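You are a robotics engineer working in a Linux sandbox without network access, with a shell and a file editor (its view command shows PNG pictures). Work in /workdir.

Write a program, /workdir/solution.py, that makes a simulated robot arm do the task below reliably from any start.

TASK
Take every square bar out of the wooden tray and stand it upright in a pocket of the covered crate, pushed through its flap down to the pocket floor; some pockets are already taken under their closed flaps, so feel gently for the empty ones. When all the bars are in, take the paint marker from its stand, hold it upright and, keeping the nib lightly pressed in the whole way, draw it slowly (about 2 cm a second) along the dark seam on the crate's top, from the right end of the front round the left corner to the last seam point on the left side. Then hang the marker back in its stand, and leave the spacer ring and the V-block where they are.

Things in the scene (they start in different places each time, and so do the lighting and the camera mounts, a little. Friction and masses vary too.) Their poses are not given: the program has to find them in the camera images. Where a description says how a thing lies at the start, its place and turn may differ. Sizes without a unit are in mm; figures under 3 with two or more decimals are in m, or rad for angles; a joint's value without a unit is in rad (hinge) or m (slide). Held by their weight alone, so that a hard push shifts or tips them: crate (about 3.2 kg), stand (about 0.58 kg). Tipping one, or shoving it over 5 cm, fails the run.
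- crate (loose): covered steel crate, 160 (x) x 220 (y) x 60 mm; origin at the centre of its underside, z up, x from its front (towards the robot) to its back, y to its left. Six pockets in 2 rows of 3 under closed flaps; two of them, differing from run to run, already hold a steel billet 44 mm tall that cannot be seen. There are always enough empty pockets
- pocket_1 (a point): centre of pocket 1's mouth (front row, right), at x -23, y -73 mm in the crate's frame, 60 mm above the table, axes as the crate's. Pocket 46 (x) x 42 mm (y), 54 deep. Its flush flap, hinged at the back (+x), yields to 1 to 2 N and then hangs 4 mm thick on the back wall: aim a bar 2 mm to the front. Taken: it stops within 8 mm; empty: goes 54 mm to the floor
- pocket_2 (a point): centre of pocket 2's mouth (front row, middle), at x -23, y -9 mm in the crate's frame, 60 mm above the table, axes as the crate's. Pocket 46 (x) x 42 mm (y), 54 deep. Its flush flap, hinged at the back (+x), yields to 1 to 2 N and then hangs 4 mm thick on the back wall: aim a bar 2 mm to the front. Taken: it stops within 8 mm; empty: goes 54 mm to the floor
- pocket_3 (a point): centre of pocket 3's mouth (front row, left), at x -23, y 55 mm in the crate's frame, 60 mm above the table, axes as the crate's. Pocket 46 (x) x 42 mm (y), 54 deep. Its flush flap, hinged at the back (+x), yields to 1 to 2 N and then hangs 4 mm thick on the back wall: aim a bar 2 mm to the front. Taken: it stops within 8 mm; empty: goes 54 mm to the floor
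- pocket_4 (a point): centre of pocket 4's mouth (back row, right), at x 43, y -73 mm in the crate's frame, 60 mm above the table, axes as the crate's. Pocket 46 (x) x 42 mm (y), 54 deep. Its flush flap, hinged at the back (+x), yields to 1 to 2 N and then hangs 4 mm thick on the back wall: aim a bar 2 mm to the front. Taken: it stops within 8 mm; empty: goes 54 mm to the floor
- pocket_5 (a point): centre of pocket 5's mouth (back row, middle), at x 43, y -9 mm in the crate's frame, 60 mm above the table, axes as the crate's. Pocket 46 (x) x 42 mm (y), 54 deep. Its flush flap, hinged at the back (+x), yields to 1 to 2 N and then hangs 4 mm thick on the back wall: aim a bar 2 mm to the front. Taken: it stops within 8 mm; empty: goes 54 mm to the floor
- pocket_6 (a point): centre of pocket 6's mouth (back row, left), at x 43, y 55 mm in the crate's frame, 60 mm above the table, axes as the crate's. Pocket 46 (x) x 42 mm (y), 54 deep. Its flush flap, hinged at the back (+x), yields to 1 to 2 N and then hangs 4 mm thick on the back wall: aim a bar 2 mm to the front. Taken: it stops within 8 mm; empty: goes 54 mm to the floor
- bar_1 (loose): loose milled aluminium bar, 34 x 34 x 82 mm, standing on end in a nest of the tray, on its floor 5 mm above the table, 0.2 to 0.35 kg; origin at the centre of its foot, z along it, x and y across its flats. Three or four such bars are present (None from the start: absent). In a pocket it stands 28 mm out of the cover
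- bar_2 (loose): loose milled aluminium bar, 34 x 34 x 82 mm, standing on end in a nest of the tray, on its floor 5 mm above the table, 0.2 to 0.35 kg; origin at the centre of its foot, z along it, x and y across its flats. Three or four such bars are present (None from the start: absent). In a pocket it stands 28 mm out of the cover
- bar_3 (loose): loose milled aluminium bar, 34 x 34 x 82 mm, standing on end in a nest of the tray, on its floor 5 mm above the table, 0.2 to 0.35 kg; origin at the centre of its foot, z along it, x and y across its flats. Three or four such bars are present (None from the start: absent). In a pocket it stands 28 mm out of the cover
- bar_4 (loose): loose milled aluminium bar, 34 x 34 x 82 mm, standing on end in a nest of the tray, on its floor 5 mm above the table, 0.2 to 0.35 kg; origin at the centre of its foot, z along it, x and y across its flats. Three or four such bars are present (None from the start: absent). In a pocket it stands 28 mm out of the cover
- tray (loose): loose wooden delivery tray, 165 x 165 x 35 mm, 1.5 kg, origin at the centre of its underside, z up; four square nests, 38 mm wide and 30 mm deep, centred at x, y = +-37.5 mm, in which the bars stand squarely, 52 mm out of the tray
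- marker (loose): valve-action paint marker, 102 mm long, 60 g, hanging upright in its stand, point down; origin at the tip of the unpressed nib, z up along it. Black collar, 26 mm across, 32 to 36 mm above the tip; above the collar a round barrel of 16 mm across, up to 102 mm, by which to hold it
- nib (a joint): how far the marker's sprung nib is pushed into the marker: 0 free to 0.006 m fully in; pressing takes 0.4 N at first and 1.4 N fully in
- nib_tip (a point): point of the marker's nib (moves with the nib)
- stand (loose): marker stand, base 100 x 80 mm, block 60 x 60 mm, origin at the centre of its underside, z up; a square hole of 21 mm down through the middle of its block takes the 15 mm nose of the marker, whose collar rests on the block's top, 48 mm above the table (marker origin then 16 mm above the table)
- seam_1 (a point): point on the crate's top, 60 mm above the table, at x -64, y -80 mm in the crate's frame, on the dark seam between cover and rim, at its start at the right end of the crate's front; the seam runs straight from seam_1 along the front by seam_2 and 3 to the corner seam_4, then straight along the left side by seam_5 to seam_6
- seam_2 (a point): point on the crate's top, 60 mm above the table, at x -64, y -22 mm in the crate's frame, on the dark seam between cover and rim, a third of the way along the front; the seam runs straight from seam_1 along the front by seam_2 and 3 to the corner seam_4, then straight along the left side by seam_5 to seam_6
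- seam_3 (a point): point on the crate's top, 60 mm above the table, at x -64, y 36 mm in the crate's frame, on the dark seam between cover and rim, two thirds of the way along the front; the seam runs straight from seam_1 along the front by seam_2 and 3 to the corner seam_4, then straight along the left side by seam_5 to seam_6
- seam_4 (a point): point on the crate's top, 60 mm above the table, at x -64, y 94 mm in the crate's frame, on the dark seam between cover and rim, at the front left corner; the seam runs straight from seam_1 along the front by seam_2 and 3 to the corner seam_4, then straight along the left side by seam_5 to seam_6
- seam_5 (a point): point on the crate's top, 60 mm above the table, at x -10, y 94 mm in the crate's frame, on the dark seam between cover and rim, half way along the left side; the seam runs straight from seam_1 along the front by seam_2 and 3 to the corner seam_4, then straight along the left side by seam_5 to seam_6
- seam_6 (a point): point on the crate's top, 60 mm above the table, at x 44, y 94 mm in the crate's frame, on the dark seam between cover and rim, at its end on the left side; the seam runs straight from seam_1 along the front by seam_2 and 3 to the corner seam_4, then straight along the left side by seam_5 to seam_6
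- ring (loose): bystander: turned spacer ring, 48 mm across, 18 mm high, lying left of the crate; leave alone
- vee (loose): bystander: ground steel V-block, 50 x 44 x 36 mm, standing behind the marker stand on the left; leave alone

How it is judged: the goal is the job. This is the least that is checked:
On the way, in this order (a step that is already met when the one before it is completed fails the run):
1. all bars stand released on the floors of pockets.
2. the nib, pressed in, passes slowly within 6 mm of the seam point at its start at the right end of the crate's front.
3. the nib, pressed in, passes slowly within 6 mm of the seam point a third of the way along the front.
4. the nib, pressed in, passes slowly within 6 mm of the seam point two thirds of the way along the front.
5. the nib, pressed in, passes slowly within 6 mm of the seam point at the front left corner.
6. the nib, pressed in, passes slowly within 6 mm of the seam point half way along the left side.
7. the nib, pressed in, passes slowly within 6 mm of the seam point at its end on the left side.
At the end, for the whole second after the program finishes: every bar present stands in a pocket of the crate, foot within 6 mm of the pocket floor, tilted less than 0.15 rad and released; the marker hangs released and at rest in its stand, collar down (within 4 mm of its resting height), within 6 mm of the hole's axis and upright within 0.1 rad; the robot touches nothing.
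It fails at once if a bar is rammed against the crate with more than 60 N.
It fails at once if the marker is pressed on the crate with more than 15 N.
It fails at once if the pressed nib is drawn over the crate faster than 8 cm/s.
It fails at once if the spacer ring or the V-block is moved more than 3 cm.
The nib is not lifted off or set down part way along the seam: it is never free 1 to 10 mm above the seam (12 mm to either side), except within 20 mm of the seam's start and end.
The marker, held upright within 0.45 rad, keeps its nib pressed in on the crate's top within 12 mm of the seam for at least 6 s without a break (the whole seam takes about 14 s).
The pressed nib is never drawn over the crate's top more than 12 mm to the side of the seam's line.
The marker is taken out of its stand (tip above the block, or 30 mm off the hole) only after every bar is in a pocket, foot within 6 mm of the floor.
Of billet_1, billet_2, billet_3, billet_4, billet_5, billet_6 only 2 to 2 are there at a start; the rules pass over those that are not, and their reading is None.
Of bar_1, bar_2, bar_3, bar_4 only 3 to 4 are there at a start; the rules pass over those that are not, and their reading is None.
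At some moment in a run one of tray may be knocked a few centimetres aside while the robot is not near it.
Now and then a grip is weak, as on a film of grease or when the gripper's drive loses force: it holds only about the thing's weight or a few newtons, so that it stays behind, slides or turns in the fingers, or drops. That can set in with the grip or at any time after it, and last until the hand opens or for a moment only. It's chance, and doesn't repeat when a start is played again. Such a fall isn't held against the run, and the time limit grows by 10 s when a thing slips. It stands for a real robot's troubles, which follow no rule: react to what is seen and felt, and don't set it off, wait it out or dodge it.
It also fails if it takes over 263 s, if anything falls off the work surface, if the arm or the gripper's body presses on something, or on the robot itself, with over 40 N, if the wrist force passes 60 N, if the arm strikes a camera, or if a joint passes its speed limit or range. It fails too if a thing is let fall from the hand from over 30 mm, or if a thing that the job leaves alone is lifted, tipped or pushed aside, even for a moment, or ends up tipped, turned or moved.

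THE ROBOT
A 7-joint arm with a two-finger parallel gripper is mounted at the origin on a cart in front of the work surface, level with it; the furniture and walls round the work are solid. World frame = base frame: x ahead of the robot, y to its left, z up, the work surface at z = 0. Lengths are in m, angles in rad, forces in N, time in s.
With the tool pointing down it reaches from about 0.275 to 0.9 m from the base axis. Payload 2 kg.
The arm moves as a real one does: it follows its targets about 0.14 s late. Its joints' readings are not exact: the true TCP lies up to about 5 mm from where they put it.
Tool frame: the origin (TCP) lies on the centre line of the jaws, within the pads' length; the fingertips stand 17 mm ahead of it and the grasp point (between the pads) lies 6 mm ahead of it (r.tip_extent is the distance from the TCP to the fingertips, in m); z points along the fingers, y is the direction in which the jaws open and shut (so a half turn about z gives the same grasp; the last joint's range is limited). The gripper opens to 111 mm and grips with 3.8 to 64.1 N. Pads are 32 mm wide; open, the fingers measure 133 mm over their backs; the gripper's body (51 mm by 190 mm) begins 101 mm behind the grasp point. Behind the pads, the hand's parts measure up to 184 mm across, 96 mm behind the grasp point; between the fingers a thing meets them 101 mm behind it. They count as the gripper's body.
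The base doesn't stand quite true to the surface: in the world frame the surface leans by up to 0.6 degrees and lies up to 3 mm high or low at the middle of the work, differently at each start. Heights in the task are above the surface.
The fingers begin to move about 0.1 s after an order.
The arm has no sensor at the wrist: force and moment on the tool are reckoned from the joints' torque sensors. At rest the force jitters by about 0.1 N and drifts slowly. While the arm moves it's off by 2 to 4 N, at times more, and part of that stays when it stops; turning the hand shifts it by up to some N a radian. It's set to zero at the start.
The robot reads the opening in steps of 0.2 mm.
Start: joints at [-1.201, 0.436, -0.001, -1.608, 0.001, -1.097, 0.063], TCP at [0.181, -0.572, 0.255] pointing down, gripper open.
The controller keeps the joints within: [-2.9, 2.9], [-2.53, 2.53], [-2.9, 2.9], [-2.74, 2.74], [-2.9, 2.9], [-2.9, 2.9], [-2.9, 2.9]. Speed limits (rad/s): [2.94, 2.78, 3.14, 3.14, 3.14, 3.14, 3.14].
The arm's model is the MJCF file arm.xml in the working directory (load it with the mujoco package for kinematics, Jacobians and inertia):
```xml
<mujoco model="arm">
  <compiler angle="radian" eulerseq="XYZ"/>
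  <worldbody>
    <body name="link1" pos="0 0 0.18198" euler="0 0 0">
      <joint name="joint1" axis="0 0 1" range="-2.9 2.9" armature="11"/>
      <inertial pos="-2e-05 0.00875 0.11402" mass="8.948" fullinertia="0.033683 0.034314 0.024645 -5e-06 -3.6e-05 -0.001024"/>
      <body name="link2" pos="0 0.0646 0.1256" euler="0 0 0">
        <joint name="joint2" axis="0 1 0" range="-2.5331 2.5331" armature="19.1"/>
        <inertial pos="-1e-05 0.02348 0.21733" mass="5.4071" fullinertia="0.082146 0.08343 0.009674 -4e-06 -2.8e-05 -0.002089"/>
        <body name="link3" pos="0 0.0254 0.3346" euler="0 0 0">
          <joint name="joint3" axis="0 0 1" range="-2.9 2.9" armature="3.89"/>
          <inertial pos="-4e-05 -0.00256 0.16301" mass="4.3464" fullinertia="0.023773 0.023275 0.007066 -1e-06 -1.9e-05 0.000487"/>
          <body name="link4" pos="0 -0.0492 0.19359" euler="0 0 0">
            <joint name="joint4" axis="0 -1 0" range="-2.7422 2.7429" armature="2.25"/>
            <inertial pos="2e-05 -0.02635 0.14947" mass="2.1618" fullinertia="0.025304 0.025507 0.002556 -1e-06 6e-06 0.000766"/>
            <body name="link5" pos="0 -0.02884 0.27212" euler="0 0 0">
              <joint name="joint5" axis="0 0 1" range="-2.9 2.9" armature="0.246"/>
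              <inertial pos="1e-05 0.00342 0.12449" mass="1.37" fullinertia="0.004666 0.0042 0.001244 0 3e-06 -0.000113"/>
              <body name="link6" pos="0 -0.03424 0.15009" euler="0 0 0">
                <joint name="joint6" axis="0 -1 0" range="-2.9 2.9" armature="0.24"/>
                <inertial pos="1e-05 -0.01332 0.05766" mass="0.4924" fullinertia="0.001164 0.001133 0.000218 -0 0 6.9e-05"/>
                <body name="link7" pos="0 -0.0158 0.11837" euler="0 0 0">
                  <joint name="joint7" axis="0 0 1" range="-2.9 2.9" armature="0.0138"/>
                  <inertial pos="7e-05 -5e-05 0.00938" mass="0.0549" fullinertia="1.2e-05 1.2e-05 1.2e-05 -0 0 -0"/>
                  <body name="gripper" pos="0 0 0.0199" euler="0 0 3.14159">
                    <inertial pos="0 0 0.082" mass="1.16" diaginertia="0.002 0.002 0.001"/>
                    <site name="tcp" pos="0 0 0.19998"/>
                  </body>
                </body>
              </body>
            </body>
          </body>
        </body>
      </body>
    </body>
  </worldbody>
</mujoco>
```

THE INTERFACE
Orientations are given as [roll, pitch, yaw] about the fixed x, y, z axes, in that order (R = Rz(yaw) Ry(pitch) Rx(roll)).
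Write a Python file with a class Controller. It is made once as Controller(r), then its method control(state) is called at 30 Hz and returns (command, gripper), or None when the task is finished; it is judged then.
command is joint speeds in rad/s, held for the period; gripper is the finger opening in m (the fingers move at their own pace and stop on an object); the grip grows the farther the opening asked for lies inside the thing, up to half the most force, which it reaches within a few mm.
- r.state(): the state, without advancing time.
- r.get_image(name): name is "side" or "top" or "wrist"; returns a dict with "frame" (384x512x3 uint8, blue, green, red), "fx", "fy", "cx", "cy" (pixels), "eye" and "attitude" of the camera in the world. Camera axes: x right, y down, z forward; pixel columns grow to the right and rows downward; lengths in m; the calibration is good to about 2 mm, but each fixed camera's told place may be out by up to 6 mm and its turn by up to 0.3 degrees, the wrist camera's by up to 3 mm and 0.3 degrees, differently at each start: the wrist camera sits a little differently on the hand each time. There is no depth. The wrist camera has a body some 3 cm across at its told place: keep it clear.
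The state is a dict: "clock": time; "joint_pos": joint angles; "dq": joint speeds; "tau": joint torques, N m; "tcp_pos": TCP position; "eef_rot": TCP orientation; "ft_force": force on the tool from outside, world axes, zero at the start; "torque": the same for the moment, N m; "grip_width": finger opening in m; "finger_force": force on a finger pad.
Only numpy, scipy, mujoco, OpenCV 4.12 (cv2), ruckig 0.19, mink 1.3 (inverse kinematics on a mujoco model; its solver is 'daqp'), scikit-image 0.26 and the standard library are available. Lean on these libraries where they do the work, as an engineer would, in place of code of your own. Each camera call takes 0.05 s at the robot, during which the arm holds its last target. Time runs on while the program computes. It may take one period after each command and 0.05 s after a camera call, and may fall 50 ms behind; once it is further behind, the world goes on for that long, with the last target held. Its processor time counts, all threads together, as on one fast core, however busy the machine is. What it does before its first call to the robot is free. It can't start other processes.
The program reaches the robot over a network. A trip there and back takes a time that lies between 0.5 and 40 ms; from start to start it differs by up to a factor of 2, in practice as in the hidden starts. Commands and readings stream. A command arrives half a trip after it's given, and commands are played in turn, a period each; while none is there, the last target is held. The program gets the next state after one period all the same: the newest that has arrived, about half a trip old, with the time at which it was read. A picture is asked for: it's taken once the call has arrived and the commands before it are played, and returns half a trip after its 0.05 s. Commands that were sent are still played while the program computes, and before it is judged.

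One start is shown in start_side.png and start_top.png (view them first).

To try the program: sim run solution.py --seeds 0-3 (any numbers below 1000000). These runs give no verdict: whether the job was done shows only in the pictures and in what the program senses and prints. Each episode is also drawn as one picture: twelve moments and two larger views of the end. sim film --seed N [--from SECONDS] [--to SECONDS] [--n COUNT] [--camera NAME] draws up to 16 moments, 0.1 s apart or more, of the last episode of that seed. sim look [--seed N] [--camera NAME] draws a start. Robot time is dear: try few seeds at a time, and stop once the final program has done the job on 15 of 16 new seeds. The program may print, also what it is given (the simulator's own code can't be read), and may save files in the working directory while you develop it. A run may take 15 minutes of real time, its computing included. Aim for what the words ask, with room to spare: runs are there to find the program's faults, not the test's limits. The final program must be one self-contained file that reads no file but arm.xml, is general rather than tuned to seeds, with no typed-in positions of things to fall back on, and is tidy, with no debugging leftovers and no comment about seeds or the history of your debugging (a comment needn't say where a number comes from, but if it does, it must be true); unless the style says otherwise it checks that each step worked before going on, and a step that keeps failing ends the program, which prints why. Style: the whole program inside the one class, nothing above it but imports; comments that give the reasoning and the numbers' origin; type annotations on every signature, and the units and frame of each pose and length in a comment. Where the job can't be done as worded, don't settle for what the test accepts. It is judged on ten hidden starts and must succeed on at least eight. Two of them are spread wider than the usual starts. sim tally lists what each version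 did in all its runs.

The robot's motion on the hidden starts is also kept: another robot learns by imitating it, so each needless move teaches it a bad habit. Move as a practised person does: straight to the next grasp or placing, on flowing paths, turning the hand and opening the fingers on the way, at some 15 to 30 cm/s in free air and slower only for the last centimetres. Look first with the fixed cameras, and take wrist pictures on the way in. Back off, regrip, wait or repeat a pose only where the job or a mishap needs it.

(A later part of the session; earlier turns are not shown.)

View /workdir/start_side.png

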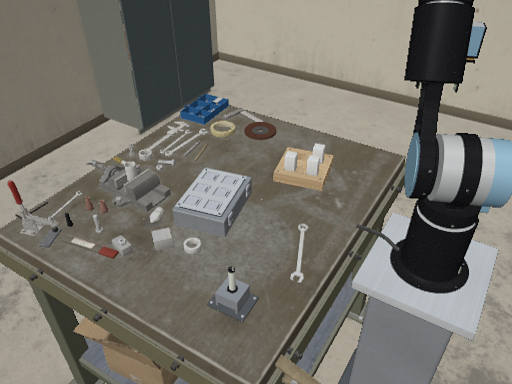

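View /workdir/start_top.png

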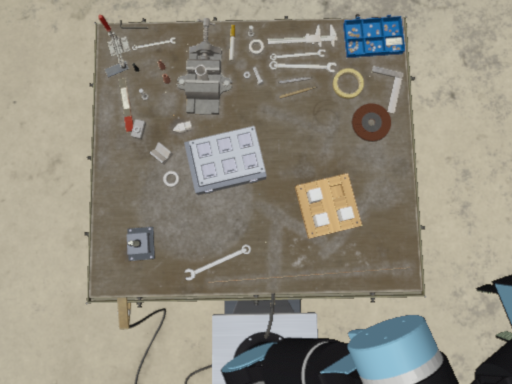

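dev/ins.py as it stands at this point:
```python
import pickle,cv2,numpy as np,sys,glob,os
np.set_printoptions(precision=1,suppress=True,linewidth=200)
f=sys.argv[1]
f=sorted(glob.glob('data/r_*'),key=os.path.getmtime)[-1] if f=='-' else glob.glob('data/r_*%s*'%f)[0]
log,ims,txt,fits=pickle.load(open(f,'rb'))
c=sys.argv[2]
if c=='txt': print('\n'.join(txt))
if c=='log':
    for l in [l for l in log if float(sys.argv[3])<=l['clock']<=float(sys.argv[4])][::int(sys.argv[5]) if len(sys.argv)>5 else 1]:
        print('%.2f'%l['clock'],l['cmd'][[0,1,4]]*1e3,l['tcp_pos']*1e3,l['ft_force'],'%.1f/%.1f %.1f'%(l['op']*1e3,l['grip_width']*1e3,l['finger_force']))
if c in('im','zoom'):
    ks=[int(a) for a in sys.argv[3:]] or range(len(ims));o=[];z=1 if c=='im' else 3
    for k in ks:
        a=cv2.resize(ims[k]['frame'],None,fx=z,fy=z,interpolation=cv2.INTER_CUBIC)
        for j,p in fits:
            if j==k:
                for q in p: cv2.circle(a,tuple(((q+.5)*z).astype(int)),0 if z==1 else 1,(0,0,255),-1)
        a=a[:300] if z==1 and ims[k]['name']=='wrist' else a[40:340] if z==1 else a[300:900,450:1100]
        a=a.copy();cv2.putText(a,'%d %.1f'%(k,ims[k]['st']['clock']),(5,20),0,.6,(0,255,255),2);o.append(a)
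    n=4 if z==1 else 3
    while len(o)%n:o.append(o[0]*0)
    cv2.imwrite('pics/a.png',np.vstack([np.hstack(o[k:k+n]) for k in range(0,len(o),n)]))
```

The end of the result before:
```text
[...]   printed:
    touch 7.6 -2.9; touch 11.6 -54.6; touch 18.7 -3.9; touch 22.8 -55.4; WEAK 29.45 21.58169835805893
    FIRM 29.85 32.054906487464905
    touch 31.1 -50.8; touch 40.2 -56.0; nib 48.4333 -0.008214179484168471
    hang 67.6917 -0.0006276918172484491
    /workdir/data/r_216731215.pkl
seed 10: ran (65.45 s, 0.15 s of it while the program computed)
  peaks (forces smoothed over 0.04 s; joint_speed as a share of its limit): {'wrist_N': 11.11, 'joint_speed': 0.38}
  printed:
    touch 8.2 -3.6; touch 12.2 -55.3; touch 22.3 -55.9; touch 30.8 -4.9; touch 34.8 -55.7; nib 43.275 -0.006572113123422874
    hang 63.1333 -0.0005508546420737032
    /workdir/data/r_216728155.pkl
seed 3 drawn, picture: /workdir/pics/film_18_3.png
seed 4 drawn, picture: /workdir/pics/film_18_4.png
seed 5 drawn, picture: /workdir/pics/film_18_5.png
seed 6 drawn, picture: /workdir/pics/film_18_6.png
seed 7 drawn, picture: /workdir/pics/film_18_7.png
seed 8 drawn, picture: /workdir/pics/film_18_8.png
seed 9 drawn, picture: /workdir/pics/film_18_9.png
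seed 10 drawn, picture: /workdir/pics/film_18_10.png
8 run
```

```bash
cd /workdir; python dev/ins.py 731215 log 29.2 31.3; python dev/ins.py 731215 txt | sed -n '20,45p' | cut -c1-180; for f in 625642 624622 622741 627547 721437 725808 731215 728155; do echo $f; python dev/ins.py $f txt | grep -E "tray_look|\['bar_edges|stand_" | cut -c1-110; done; python dev/ins.py 731215 im 14 15 16 17 18 19 20 21
```

View /workdir/pics/a.png

```text
29.22 [661.2  49.3 134. ] [661.4  48.9 135.7] [-1.1  1.8 -4.5] 30.0/33.9 32.0
29.25 [661.2  49.3 133.7] [661.5  48.8 135.7] [-1.1  1.8 -4.3] 30.0/33.9 32.0
29.28 [661.2  49.3 133.5] [661.5  48.9 135.6] [-1.1  1.9 -4.5] 30.0/33.9 32.0
29.32 [661.2  49.3 133.2] [661.5  48.9 135.3] [-1.2  2.  -4.4] 30.0/33.9 32.0
29.35 [661.2  49.3 132.9] [661.5  49.  135. ] [-1.3  1.8 -3.6] 30.0/33.9 32.0
29.38 [661.2  49.3 132.7] [661.4  49.  134.8] [-1.2  1.6 -3.5] 30.0/33.9 32.0
29.42 [661.2  49.3 132.4] [661.4  49.1 134.4] [-1.1  1.8 -3.5] 30.0/33.9 27.8
29.45 [661.2  49.3 132.1] [661.4  49.1 134. ] [-1.2  1.8 -3.5] 30.0/33.9 21.6
29.48 [661.2  49.3 131.9] [661.4  49.1 133.7] [-1.4  1.6 -3.2] 30.0/33.9 20.3
29.52 [661.2  49.3 131.6] [661.3  49.1 133.3] [-1.6  1.7 -3.2] 30.0/33.9 20.0
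29.55 [661.2  49.3 131.3] [661.3  49.1 133. ] [-1.5  1.3 -3. ] 30.0/33.9 19.9
29.58 [661.2  49.3 131.1] [661.2  49.1 132.6] [-1.4  1.  -2.7] 30.0/33.9 19.9
29.62 [661.2  49.3 130.8] [661.2  49.1 132.2] [-1.2  0.9 -2.7] 30.0/33.9 19.9
29.65 [661.2  49.3 130.5] [661.1  49.1 131.9] [-1.3  1.  -2.5] 30.0/33.9 19.9
29.68 [661.2  49.3 130.3] [661.1  49.1 131.6] [-1.3  1.2 -2.6] 30.0/33.9 19.9
29.72 [661.2  49.3 130. ] [661.   49.1 131.3] [-1.6  1.  -2.6] 30.0/33.9 19.9
29.75 [661.2  49.3 129.7] [661.1  49.2 131. ] [-1.7  1.4 -2.4] 30.0/33.9 19.9
29.78 [661.2  49.3 129.5] [661.1  49.1 130.8] [-1.4  1.5 -2.6] 30.0/33.9 19.9
29.82 [661.2  49.3 129.2] [661.2  49.2 130.5] [-1.6  1.5 -2.8] 30.0/33.9 19.9
29.85 [661.2  49.3 128.9] [661.2  49.1 130.2] [-2.1  1.6 -3.3] 30.0/33.9 32.1
29.88 [661.2  49.3 128.7] [661.2  49.1 130. ] [-1.8  1.3 -3.1] 30.0/33.9 32.0
29.92 [661.2  49.3 128.4] [661.2  49.2 129.7] [-1.8  1.3 -2.9] 30.0/33.9 32.0
29.95 [661.2  49.3 128.1] [661.2  49.1 129.4] [-1.6  1.3 -3. ] 30.0/33.9 32.0
29.98 [661.2  49.3 127.9] [661.2  49.1 129.2] [-1.6  1.4 -3. ] 30.0/33.9 32.0
30.02 [661.2  49.3 127.6] [661.2  49.1 128.9] [-1.3  1.5 -3.1] 30.0/33.9 32.1
30.05 [661.2  49.3 127.3] [661.2  49.1 128.6] [-1.2  1.5 -3.2] 30.0/33.9 32.0
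30.08 [661.2  49.3 127.1] [661.2  49.2 128.3] [-1.3  1.4 -3.1] 30.0/33.9 32.0
30.12 [661.2  49.3 126.8] [661.2  49.2 128.1] [-1.4  1.3 -3.1] 30.0/33.9 32.1
30.15 [661.2  49.3 126.5] [661.2  49.1 127.8] [-1.6  1.4 -2.9] 30.0/33.9 32.1
30.18 [661.2  49.3 126.3] [661.2  49.1 127.6] [-1.3  1.6 -2.8] 30.0/33.9 32.1
30.22 [661.2  49.3 126. ] [661.2  49.1 127.3] [-1.3  1.6 -2.8] 30.0/33.9 32.1
30.25 [661.2  49.3 125.7] [661.2  49.1 127. ] [-1.4  1.8 -2.8] 30.0/33.9 32.0
30.28 [661.2  49.3 124.9] [661.2  49.1 126.8] [-1.2  1.8 -2.8] 30.0/33.9 32.1
30.32 [661.2  49.3 123.4] [661.2  49.2 126.5] [-1.3  1.8 -2.8] 30.0/33.9 32.0
30.35 [661.2  49.3 121.4] [661.2  49.1 126.2] [-1.3  1.9 -2.8] 30.0/33.9 32.0
30.38 [661.2  49.3 119.4] [661.2  49.1 125.8] [-1.6  2.  -2.7] 30.0/33.9 32.1
30.42 [661.2  49.3 117.4] [661.2  49.1 125.3] [-1.8  1.6 -2.6] 30.0/33.9 32.0
30.45 [661.2  49.3 115.4] [661.3  49.1 124.4] [-2.1  1.7 -2.2] 30.0/33.9 32.0
30.48 [661.2  49.3 113.4] [661.4  49.2 123.1] [-2.   1.7 -2.6] 30.0/33.9 32.1
30.52 [661.2  49.3 111.4] [661.4  49.2 121.6] [-1.9  1.6 -2.7] 30.0/33.9 32.0
30.55 [661.2  49.3 109.4] [661.4  49.1 119.7] [-1.5  1.5 -2.8] 30.0/33.9 32.0
30.58 [661.2  49.3 107.4] [661.3  49.1 117.6] [-1.5  1.2 -3.1] 30.0/33.9 32.0
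30.62 [661.2  49.3 105.4] [661.1  49.1 115.4] [-0.9  1.3 -2.9] 30.0/33.9 32.0
30.65 [661.2  49.3 103.4] [661.1  49.  113.2] [-1.3  2.  -2.7] 30.0/33.9 32.1
30.68 [661.2  49.3 101.4] [661.2  49.1 111.1] [-1.4  2.  -2.6] 30.0/33.9 32.1
30.72 [661.2  49.3  99.4] [661.2  49.1 108.9] [-1.8  1.4 -2.5] 30.0/33.9 32.1
30.75 [661.2  49.3  97.4] [661.2  49.1 106.8] [-1.5  1.4 -2.5] 30.0/33.9 32.0
30.78 [661.2  49.3  95.4] [661.2  49.1 104.9] [-0.9  2.1 -2.4] 30.0/33.9 32.0
30.82 [661.2  49.3  93.4] [661.1  49.1 102.9] [-0.5  1.9 -2.4] 30.0/33.9 32.1
30.85 [661.2  49.3  91.4] [661.2  49.  100.9] [-0.6  2.2 -2.6] 30.0/33.9 32.0
30.88 [661.2  49.3  89.4] [661.1  49.1  99. ] [-0.9  2.1 -2.2] 30.0/33.9 32.0
30.92 [661.2  49.3  87.4] [661.2  49.1  97.1] [-1.   1.9 -2.4] 30.0/33.9 32.1
30.95 [661.2  49.3  85.7] [661.1  49.1  95.1] [-0.8  2.2 -2.7] 30.0/33.9 32.1
30.98 [661.2  49.3  84.6] [661.2  49.1  93.2] [-0.6  2.8 -3.2] 30.0/33.9 32.1
31.02 [661.2  49.3  84.2] [661.1  49.1  91.3] [-1.   2.8 -3.3] 30.0/33.9 32.1
31.05 [661.2  49.3  83.9] [661.1  49.1  89.4] [-0.9  2.8 -3.3] 30.0/33.9 32.0
31.08 [661.2  49.3  83.6] [661.1  49.1  87.5] [-1.   2.1 -3.1] 30.0/33.9 32.1
31.12 [661.2  49.3  83.4] [661.1  49.1  86. ] [-0.7  2.  -3.2] 30.0/33.9 32.1
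31.15 [661.2  49.3  83.2] [661.1  49.1  85.3] [-3.8  3.5 22.5] 44.0/33.9 32.1
31.18 [661.2  49.3  83.4] [661.2  49.   85.2] [-6.2  4.9 25.7] 44.0/33.9 32.1
31.22 [661.2  49.3  84.1] [661.3  49.   85.3] [-5.3  3.4 19.4] 44.0/33.9 32.1
31.25 [661.2  49.3  84.9] [661.3  49.   85.3] [-5.6  3.3 19.3] 44.0/33.9 32.1
31.28 [661.2  49.3  85.2] [661.6  49.1  84.9] [-1.7  2.3 -2.1] 44.0/37.1 0.0
17.46 #11 fit ['held_bar_edges'] [586.4 102.3 108.5   0.   -0.4   7.9] q=0.90 d=[-0.4  0.2 -0.  -0.  -0.2  0. ] hand [ -0.4   0.2 -77.   -0.   -0.2   0. ]
17.46 #11 fit ['crate_edges'] [610.5 116.4  59.9   0.2   0.    7.4] q=1.00 d=[-1.1  0.4 -1.1  0.  -0.   0. ] hand [  25.2   10.8 -125.8    0.2    0.3   -0.5]
18.71 #11 press ([(np.float64(0.12687212074956206), 0.008, 0.008), (np.float64(0.08487212074956207), 0.06, 0.008), (np.float64(0.07787212074956207), 0.008, 0.0)], 5.0, np.float64(-
19.61 #12 fit ['held_bar_edges'] [648.5 113.2  70.9  -0.   -0.3   7.4] q=0.88 d=[-0.4  0.2 -0.2  0.  -0.2  0. ] hand [ -0.4   0.2 -77.2   0.   -0.2   0. ]
19.61 #12 fit ['crate_edges'] [610.5 116.3  59.6   0.2   0.    7.3] q=1.00 d=[ 0.  -0.1 -0.3 -0.  -0.  -0. ] hand [-37.7   8.2 -88.5   0.2   0.1  -0.1]
22.76 #12 press ([(np.float64(0.12653233111633552), 0.008, 0.008), (np.float64(0.08453233111633554), 0.06, 0.008), (np.float64(0.07753233111633553), 0.008, 0.0)], 5.0, np.float64(-
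24.84 #14 search ['tray_look'] 0.50 [ 555.  -219.7   35.2    0.     0.    29.6]
25.23 #15 fit ['bar_edges'] [ 593.8 -236.1    6.1   -0.    -0.    25.8] q=1.00 d=[-11.9   4.1   1.   -0.   -0.   -3.8] hand [ -13.    -3.1 -151.1    0.3    0.3   -0.1]
27.72 #16 fit ['held_bar_edges'] [635.4 -57.3 110.1  -0.   -0.3  14.1] q=0.99 d=[-1.   0.2 -0.9 -0.  -0.  -0. ] hand [ -1.    0.2 -77.9  -0.   -0.   -0. ]
27.72 #16 fit ['crate_edges'] [612.3 116.3  60.6   0.1   0.3   7.3] q=0.98 d=[ 1.7 -0.2  1.  -0.1  0.3  0. ] hand [  18.6  174.3 -127.3    0.1    0.5   -6.7]
28.33 #17 fit ['held_bar_edges'] [660.1  47.5 108.8   0.   -0.4   8.1] q=0.79 d=[-0.9  0.2 -1.3  0.  -0.1  0. ] hand [ -0.9   0.2 -78.3   0.   -0.1   0. ]
28.33 #17 fit ['crate_edges'] [611.2 116.5  59.7   0.5   0.1   7.3] q=0.99 d=[-1.   0.3 -0.9  0.3 -0.2 -0. ] hand [ -39.9   75.3 -127.2    0.4    0.3   -0.8]
31.15 #17 press ([(np.float64(0.12608090134137728), 0.008, 0.008), (np.float64(0.0840809013413773), 0.06, 0.008), (np.float64(0.0770809013413773), 0.008, 0.0)], 5.0, np.float64(-3.
33.17 #19 search ['tray_look'] 0.72 [ 546.7 -218.6   36.1    0.     0.    25.8]
33.62 #20 fit ['bar_edges'] [ 525.9 -269.5    5.3    0.    -0.    25.5] q=1.00 d=[-0.7 -0.6 -0.9  0.  -0.  -0.3] hand [  -5.6   -0.4 -142.7    0.3    0.2    0.5]
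36.21 #21 fit ['held_bar_edges'] [572.7 -62.  110.9  -0.1  -0.3  13.2] q=1.00 d=[-0.6  0.2  0.3 -0.  -0.1 -0. ] hand [ -0.6   0.2 -76.7  -0.   -0.1  -0. ]
36.21 #21 fit ['crate_edges'] [612.3 115.7  61.2   0.1   0.2   7.3] q=0.94 d=[ 1.  -0.8  1.5 -0.4  0.2  0. ] hand [  78.3  164.2 -126.7    0.1    0.5   -5.9]
36.79 #22 fit ['held_bar_edges'] [594.9  37.6 110.3   0.   -0.4   8.1] q=0.90 d=[-0.5  0.2  0.3 -0.  -0.2 -0. ] hand [ -0.5   0.2 -76.7  -0.   -0.2  -0. ]
36.79 #22 fit ['crate_edges'] [611.3 116.1  60.4   0.3   0.2   7.4] q=0.96 d=[-1.   0.4 -0.8  0.2 -0.1  0. ] hand [  26.6   75.5 -126.7    0.2    0.5   -0.7]
40.17 #22 press ([(np.float64(0.1271582054107312), 0.008, 0.008), (np.float64(0.08515820541073121), 0.06, 0.008), (np.float64(0.07815820541073121), 0.008, 0.0)], 5.0, np.float64(-2
42.12 #24 search ['stand_look'] 0.58 [522. 360.  40.   0.   0. -20.]
42.12 #24 fit ['stand_edges'] [519.6 361.1   0.4   0.   -0.  -18.3] q=0.87 d=[-2.6  0.2  0.4  0.  -0.   1.7] hand [ -10.2   78.5 -182.1   -0.2    0.1  -25.6]
42.58 #25 fit ['stand_edges'] [518.7 360.7  -1.1   0.    0.  -18.5] q=0.93 d=[-0.8 -0.7 -1.5  0.   0.  -0.3] hand [  -3.1    4.5 -163.3   -0.     0.   -26. ]
42.58 #25 fit ['marker_edges'] [518.2 360.7  14.8   0.3   1.2   7.4] q=0.67 d=[-0.4  0.1 -0.1  0.3  1.2  0. ] hand [  -3.6    4.6 -147.4    0.3    1.2   -0.1]
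43.73 #26 fit ['marker_edges'] [519.9 361.2  26.2  -0.    2.4   7.3] q=0.45 d=[ 1.2  1.  11.5 -0.   2.4  0. ] hand [  1.2   1.  -63.5  -0.    2.4   0. ]
46.05 #27 fit ['marker_edges'] [554.8  30.2 103.3  -0.    1.5   7. ] q=0.42 d=[-1.3  0.2 -1.1 -0.   1.4  0. ] hand [ -1.3   0.2 -76.1  -0.    1.4   0. ]
625642
0.00 #1 search ['tray_look'] 0.76 [ 522. -164.   35.    0.    0.   35.]
0.00 #1 search ['stand_look'] 0.85 [430. 356.  35.   0.   0. -20.]
2.81 #2 search ['tray_look'] 0.68 [ 525. -161.   35.    0.    0.   35.]
3.23 #3 fit ['bar_edges'] [ 533.5 -110.8    1.1   -0.    -0.    33.7] q=1.00 d=[ 2.5 -0.5 -3.9 -0.  -0.  -1.3]
11.80 #7 search ['tray_look'] 0.62 [ 526.1 -159.8   31.1    0.     0.    33.7]
12.25 #8 fit ['bar_edges'] [ 471.4 -153.3   -0.4   -0.    -0.    33.9] q=1.00 d=[-0.3 -0.9 -1.5 -0.  -0.   0.2
21.16 #12 search ['tray_look'] 0.56 [ 529.4 -160.6   29.6    0.     0.    33.9]
21.57 #13 fit ['bar_edges'] [ 575.8 -173.     1.6   -0.    -0.    33.7] q=1.00 d=[ 0.7  0.5  2.  -0.  -0.  -0.
29.81 #17 search ['stand_look'] 0.55 [436. 368.  40.   0.   0. -20.]
29.81 #17 fit ['stand_edges'] [434.3 368.6   0.4   0.   -0.  -23.4] q=0.90 d=[-1.7 -0.   0.4  0.  -0.  -3.4] h
30.26 #18 fit ['stand_edges'] [433.1 368.5  -1.2   0.   -0.  -23.7] q=0.91 d=[-1.1 -0.5 -1.6  0.   0.  -0.3] h
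52.72 #36 fit ['stand_edges'] [432.9 368.5  -1.5   0.   -0.  -23.6] q=1.00 d=[-0.1 -0.1 -0.2  0.  -0.   0.1] h
624622
0.00 #1 search ['tray_look'] 0.71 [ 562. -256.   35.    0.    0.   -5.]
0.00 #1 search ['stand_look'] 0.79 [426. 356.  35.   0.   0. -20.]
2.65 #2 search ['tray_look'] 0.65 [ 571. -262.   35.    0.    0.   -5.]
3.10 #3 fit ['bar_edges'] [ 611.5 -229.4    9.6    0.     0.    -6.4] q=1.00 d=[-0.  -1.5  4.6  0.   0.  -1.4]
13.82 #8 search ['tray_look'] 0.68 [ 570.1 -259.5   39.6    0.     0.    -6.4]
14.24 #9 fit ['bar_edges'] [ 536.9 -221.3    9.2   -0.     0.    -6.4] q=1.00 d=[-0.  -0.2 -0.4 -0.   0.   0. 
24.90 #14 search ['tray_look'] 0.81 [ 570.  -262.7   39.2    0.     0.    -6.4]
25.32 #15 fit ['bar_edges'] [ 528.8 -296.3    9.1    0.    -0.    -6.5] q=1.00 d=[ 0.2 -0.4 -0.1  0.  -0.  -0.
34.02 #19 search ['stand_look'] 0.42 [434. 354.  40.   0.   0. -15.]
34.02 #19 fit ['stand_edges'] [429.3 355.8   3.    0.   -0.  -16.2] q=0.94 d=[-5.   0.5  3.   0.  -0.  -1.2] h
34.41 #20 fit ['stand_edges'] [429.3 355.5   5.5   0.    0.  -16.4] q=0.90 d=[ 0.1 -0.2  2.5 -0.   0.  -0.1] h
56.80 #38 fit ['stand_edges'] [429.3 355.5   5.4   0.    0.  -16.4] q=1.00 d=[-0.   0.  -0.1  0.   0.  -0. ] h
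622741
0.00 #1 search ['tray_look'] 0.70 [ 510. -292.   35.    0.    0.   -5.]
0.00 #1 search ['stand_look'] 0.79 [426. 300.  35.   0.   0. -20.]
2.14 #2 search ['tray_look'] 0.65 [ 513. -298.   35.    0.    0.   -5.]
2.56 #3 fit ['bar_edges'] [ 478.  -257.7    1.8    0.    -0.    -6.2] q=1.00 d=[ 2.6 -6.1 -3.2  0.  -0.  -1.2]
11.63 #7 search ['tray_look'] 0.55 [ 517.2 -299.    31.8    0.     0.    -6.2]
12.05 #8 fit ['bar_edges'] [ 545.1 -340.     2.    -0.    -0.    -6. ] q=1.00 d=[ 0.6  0.4  0.2 -0.  -0.   0.2
22.84 #13 search ['tray_look'] 0.78 [ 553.7 -307.8   32.     0.     0.    -6. ]
23.52 #14 fit ['bar_edges'] [ 510.8 -342.1    2.     0.    -0.    -7.7] q=1.00 d=[-1.6 -1.1 -0.   0.  -0.  -1.
32.63 #18 search ['stand_look'] 0.32 [436. 304.  40.   0.   0. -15.]
32.63 #18 fit ['stand_edges'] [429.3 305.1   1.6   0.   -0.  -15.5] q=0.96 d=[-6.7 -0.7  1.6  0.  -0.  -0.5] h
33.05 #19 fit ['stand_edges'] [428.9 305.2   3.2   0.    0.  -15.8] q=0.90 d=[-0.5  0.   1.6  0.   0.  -0.3] h
56.48 #37 fit ['stand_edges'] [428.8 305.2   2.6   0.    0.  -15.7] q=1.00 d=[-0.1 -0.  -0.6  0.   0.   0.1] h
627547
0.00 #1 search ['tray_look'] 0.73 [ 510. -224.   35.    0.    0.   40.]
0.00 #1 search ['stand_look'] 0.78 [522. 304.  35.   0.   0. -20.]
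2.53 #2 search ['tray_look'] 0.66 [ 513. -227.   35.    0.    0.   40.]
2.96 #3 fit ['bar_edges'] [ 519.  -174.9    7.2    0.     0.    38.2] q=1.00 d=[ 1.  -5.6  2.2  0.   0.  -1.8]
13.22 #8 search ['tray_look'] 0.56 [ 518.7 -203.5   37.2    0.     0.    38.2]
13.93 #9 fit ['bar_edges'] [ 566.1 -214.7    7.4    0.    -0.    37.7] q=1.00 d=[-7.2 -0.6  0.2  0.  -0.  -0.5
22.10 #13 search ['tray_look'] 0.80 [ 513.5 -207.9   37.4    0.     0.    37.7]
22.52 #14 fit ['bar_edges'] [ 507.1 -260.8    7.6    0.    -0.    37.9] q=1.00 d=[ 0.2 -0.5  0.2  0.  -0.   0.
30.59 #18 search ['stand_look'] 0.52 [526. 308.  40.   0.   0. -25.]
30.59 #18 fit ['stand_edges'] [527.5 305.8   3.9   0.    0.  -25.9] q=0.98 d=[ 2.3 -1.4  3.9  0.   0.  -0.9] h
31.02 #19 fit ['stand_edges'] [527.  305.7   4.9   0.    0.  -25.8] q=0.94 d=[-0.4 -0.2  0.9  0.   0.   0. ] h
53.17 #37 fit ['stand_edges'] [527.  305.7   4.    0.    0.  -25.7] q=1.00 d=[-0.  -0.1 -0.8  0.   0.   0.1] h
721437
0.00 #1 search ['tray_look'] 0.67 [ 450. -176.   35.    0.    0.  -25.]
0.00 #1 search ['stand_look'] 0.83 [394. 420.  35.   0.   0.   0.]
2.45 #2 search ['tray_look'] 0.58 [ 453. -176.   35.    0.    0.  -25.]
2.87 #3 fit ['bar_edges'] [ 432.1 -127.4    5.4    0.     0.   -24.9] q=1.00 d=[ 0.7 -1.   0.4  0.   0.   0.1]
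11.64 #7 search ['tray_look'] 0.48 [ 453.2 -174.2   35.4    0.     0.   -24.9]
12.06 #8 fit ['bar_edges'] [ 500.3 -158.4    5.8    0.     0.   -24.8] q=1.00 d=[-0.1  0.6  0.4  0.   0.   0.2
21.20 #12 search ['tray_look'] 0.71 [ 426.5 -167.7   35.8    0.     0.   -24.8]
21.78 #13 fit ['bar_edges'] [ 377.8 -189.6    4.1    0.    -0.   -23.8] q=1.00 d=[ 2.5 -2.8 -1.7  0.  -0.   1.
32.67 #18 search ['tray_look'] 0.60 [ 430.3 -170.4   34.1    0.     0.   -23.8]
33.08 #19 fit ['bar_edges'] [ 447.2 -219.4    4.8    0.    -0.   -23.8] q=1.00 d=[ 0.5  0.7  0.7  0.  -0.  -0.
41.49 #23 search ['stand_look'] 0.49 [402. 426.  40.   0.   0.   0.]
41.49 #23 fit ['stand_edges'] [397.1 431.    0.5  -0.   -0.    1.8] q=1.00 d=[-4.9  5.   0.5 -0.  -0.   1.8] h
41.98 #24 fit ['stand_edges'] [397.4 428.5   5.7   0.    0.    1.7] q=0.88 d=[ 0.2 -2.5  5.3  0.   0.  -0.1] h
64.26 #42 fit ['stand_edges'] [397.3 428.6   6.1   0.    0.    1.7] q=1.00 d=[-0.   0.1  0.4  0.  -0.  -0.1] h
725808
0.00 #1 search ['tray_look'] 0.64 [ 446. -352.   35.    0.    0.   40.]
0.00 #1 search ['stand_look'] 0.81 [482. 360.  35.   0.   0. -10.]
1.87 #2 search ['tray_look'] 0.59 [ 449. -352.   35.    0.    0.   40.]
2.28 #3 fit ['bar_edges'] [ 452.5 -298.2    5.4   -0.     0.    41.1] q=1.00 d=[ 2.1 -0.5  0.4 -0.   0.   1.1]
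11.36 #7 search ['tray_look'] 0.43 [ 457.9 -348.1   35.4    0.     0.    41.1]
11.78 #8 fit ['bar_edges'] [ 502.  -354.7    5.7   -0.    -0.    41. ] q=1.00 d=[-8.6  3.5  0.3 -0.  -0.  -0.1
21.01 #12 search ['tray_look'] 0.69 [ 449.1 -351.1   35.7    0.     0.    41. ]
21.48 #13 fit ['bar_edges'] [ 395.6 -349.2    4.6    0.     0.    41.1] q=1.00 d=[-1.6 -1.  -1.2  0.   0.   0.
30.55 #17 search ['tray_look'] 0.79 [ 463.5 -328.8   34.6    0.     0.    41.1]
31.27 #18 fit ['bar_edges'] [ 460.6 -379.3    5.1   -0.     0.    40.2] q=1.00 d=[ 2.   1.4  0.6 -0.   0.  -0.
40.34 #22 search ['stand_look'] 0.60 [486. 370.  40.   0.   0. -15.]
40.34 #22 fit ['stand_edges'] [485.5 369.6   2.3   0.    0.  -11.7] q=0.94 d=[-0.4 -0.5  2.3  0.   0.   3.3] h
40.83 #23 fit ['stand_edges'] [484.3 369.3   1.5   0.    0.  -11.6] q=0.90 d=[-1.1 -0.5 -0.7  0.   0.   0.1] h
64.11 #41 fit ['stand_edges'] [484.3 369.3   1.1   0.    0.  -11.8] q=1.00 d=[-0.1 -0.1 -0.5  0.   0.  -0.1] h
731215
0.00 #1 search ['tray_look'] 0.65 [ 546. -216.   35.    0.    0.   25.]
0.00 #1 search ['stand_look'] 0.82 [522. 356.  35.   0.   0. -20.]
2.66 #2 search ['tray_look'] 0.58 [ 546. -219.   35.    0.    0.   25.]
3.05 #3 fit ['bar_edges'] [ 560.9 -167.8    5.4    0.    -0.    25.8] q=1.00 d=[-3.6 -0.1  0.4  0.  -0.   0.8]
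13.83 #8 search ['tray_look'] 0.60 [ 543.5 -217.9   35.4    0.     0.    25.8]
14.26 #9 fit ['bar_edges'] [ 493.  -202.1    5.2   -0.    -0.    25.6] q=1.00 d=[-1.  -1.2 -0.2 -0.  -0.  -0.2
24.84 #14 search ['tray_look'] 0.50 [ 555.  -219.7   35.2    0.     0.    29.6]
25.23 #15 fit ['bar_edges'] [ 593.8 -236.1    6.1   -0.    -0.    25.8] q=1.00 d=[-11.9   4.1   1.   -0.   -0.
33.17 #19 search ['tray_look'] 0.72 [ 546.7 -218.6   36.1    0.     0.    25.8]
33.62 #20 fit ['bar_edges'] [ 525.9 -269.5    5.3    0.    -0.    25.5] q=1.00 d=[-0.7 -0.6 -0.9  0.  -0.  -0.
42.12 #24 search ['stand_look'] 0.58 [522. 360.  40.   0.   0. -20.]
42.12 #24 fit ['stand_edges'] [519.6 361.1   0.4   0.   -0.  -18.3] q=0.87 d=[-2.6  0.2  0.4  0.  -0.   1.7] h
42.58 #25 fit ['stand_edges'] [518.7 360.7  -1.1   0.    0.  -18.5] q=0.93 d=[-0.8 -0.7 -1.5  0.   0.  -0.3] h
65.20 #43 fit ['stand_edges'] [518.5 360.5  -1.6   0.    0.  -18.4] q=1.00 d=[-0.1 -0.2 -0.5  0.   0.   0.1] h
728155
0.00 #1 search ['tray_look'] 0.71 [ 494. -352.   35.    0.    0.   35.]
0.00 #1 search ['stand_look'] 0.85 [414. 316.  35.   0.   0. -10.]
2.02 #2 search ['tray_look'] 0.69 [ 497. -361.   35.    0.    0.   31.]
3.17 #3 fit ['bar_edges'] [ 506.6 -308.3    5.3    0.    -0.    31.9] q=1.00 d=[-2.1  2.7  0.3  0.  -0.   0.9]
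14.90 #8 search ['tray_look'] 0.67 [ 497.7 -357.    35.3    0.     0.    31.9]
15.32 #9 fit ['bar_edges'] [ 443.4 -349.2    5.3    0.    -0.    31.9] q=1.00 d=[-0.3 -1.3 -0.1  0.  -0.  -0. 
24.96 #13 search ['tray_look'] 0.72 [ 498.1 -358.3   35.3    0.     0.    31.9]
25.41 #14 fit ['bar_edges'] [ 483.4 -412.7    4.5    0.     0.    31.8] q=1.00 d=[ 0.4  0.  -0.7  0.   0.  -0.
37.23 #19 search ['stand_look'] 0.46 [422. 316.  40.   0.   0. -10.]
37.23 #19 fit ['stand_edges'] [414.5 318.7   1.1  -0.    0.   -8.4] q=0.88 d=[-7.8  1.3  1.1 -0.   0.   1.6] h
37.68 #20 fit ['stand_edges'] [415.  317.6   4.9   0.    0.   -8.1] q=0.89 d=[ 0.6 -1.   3.7  0.   0.   0.4] h
60.72 #38 fit ['stand_edges'] [415.  317.7   5.    0.    0.   -8. ] q=1.00 d=[-0.   0.   0.1  0.   0.   0. ] h
```

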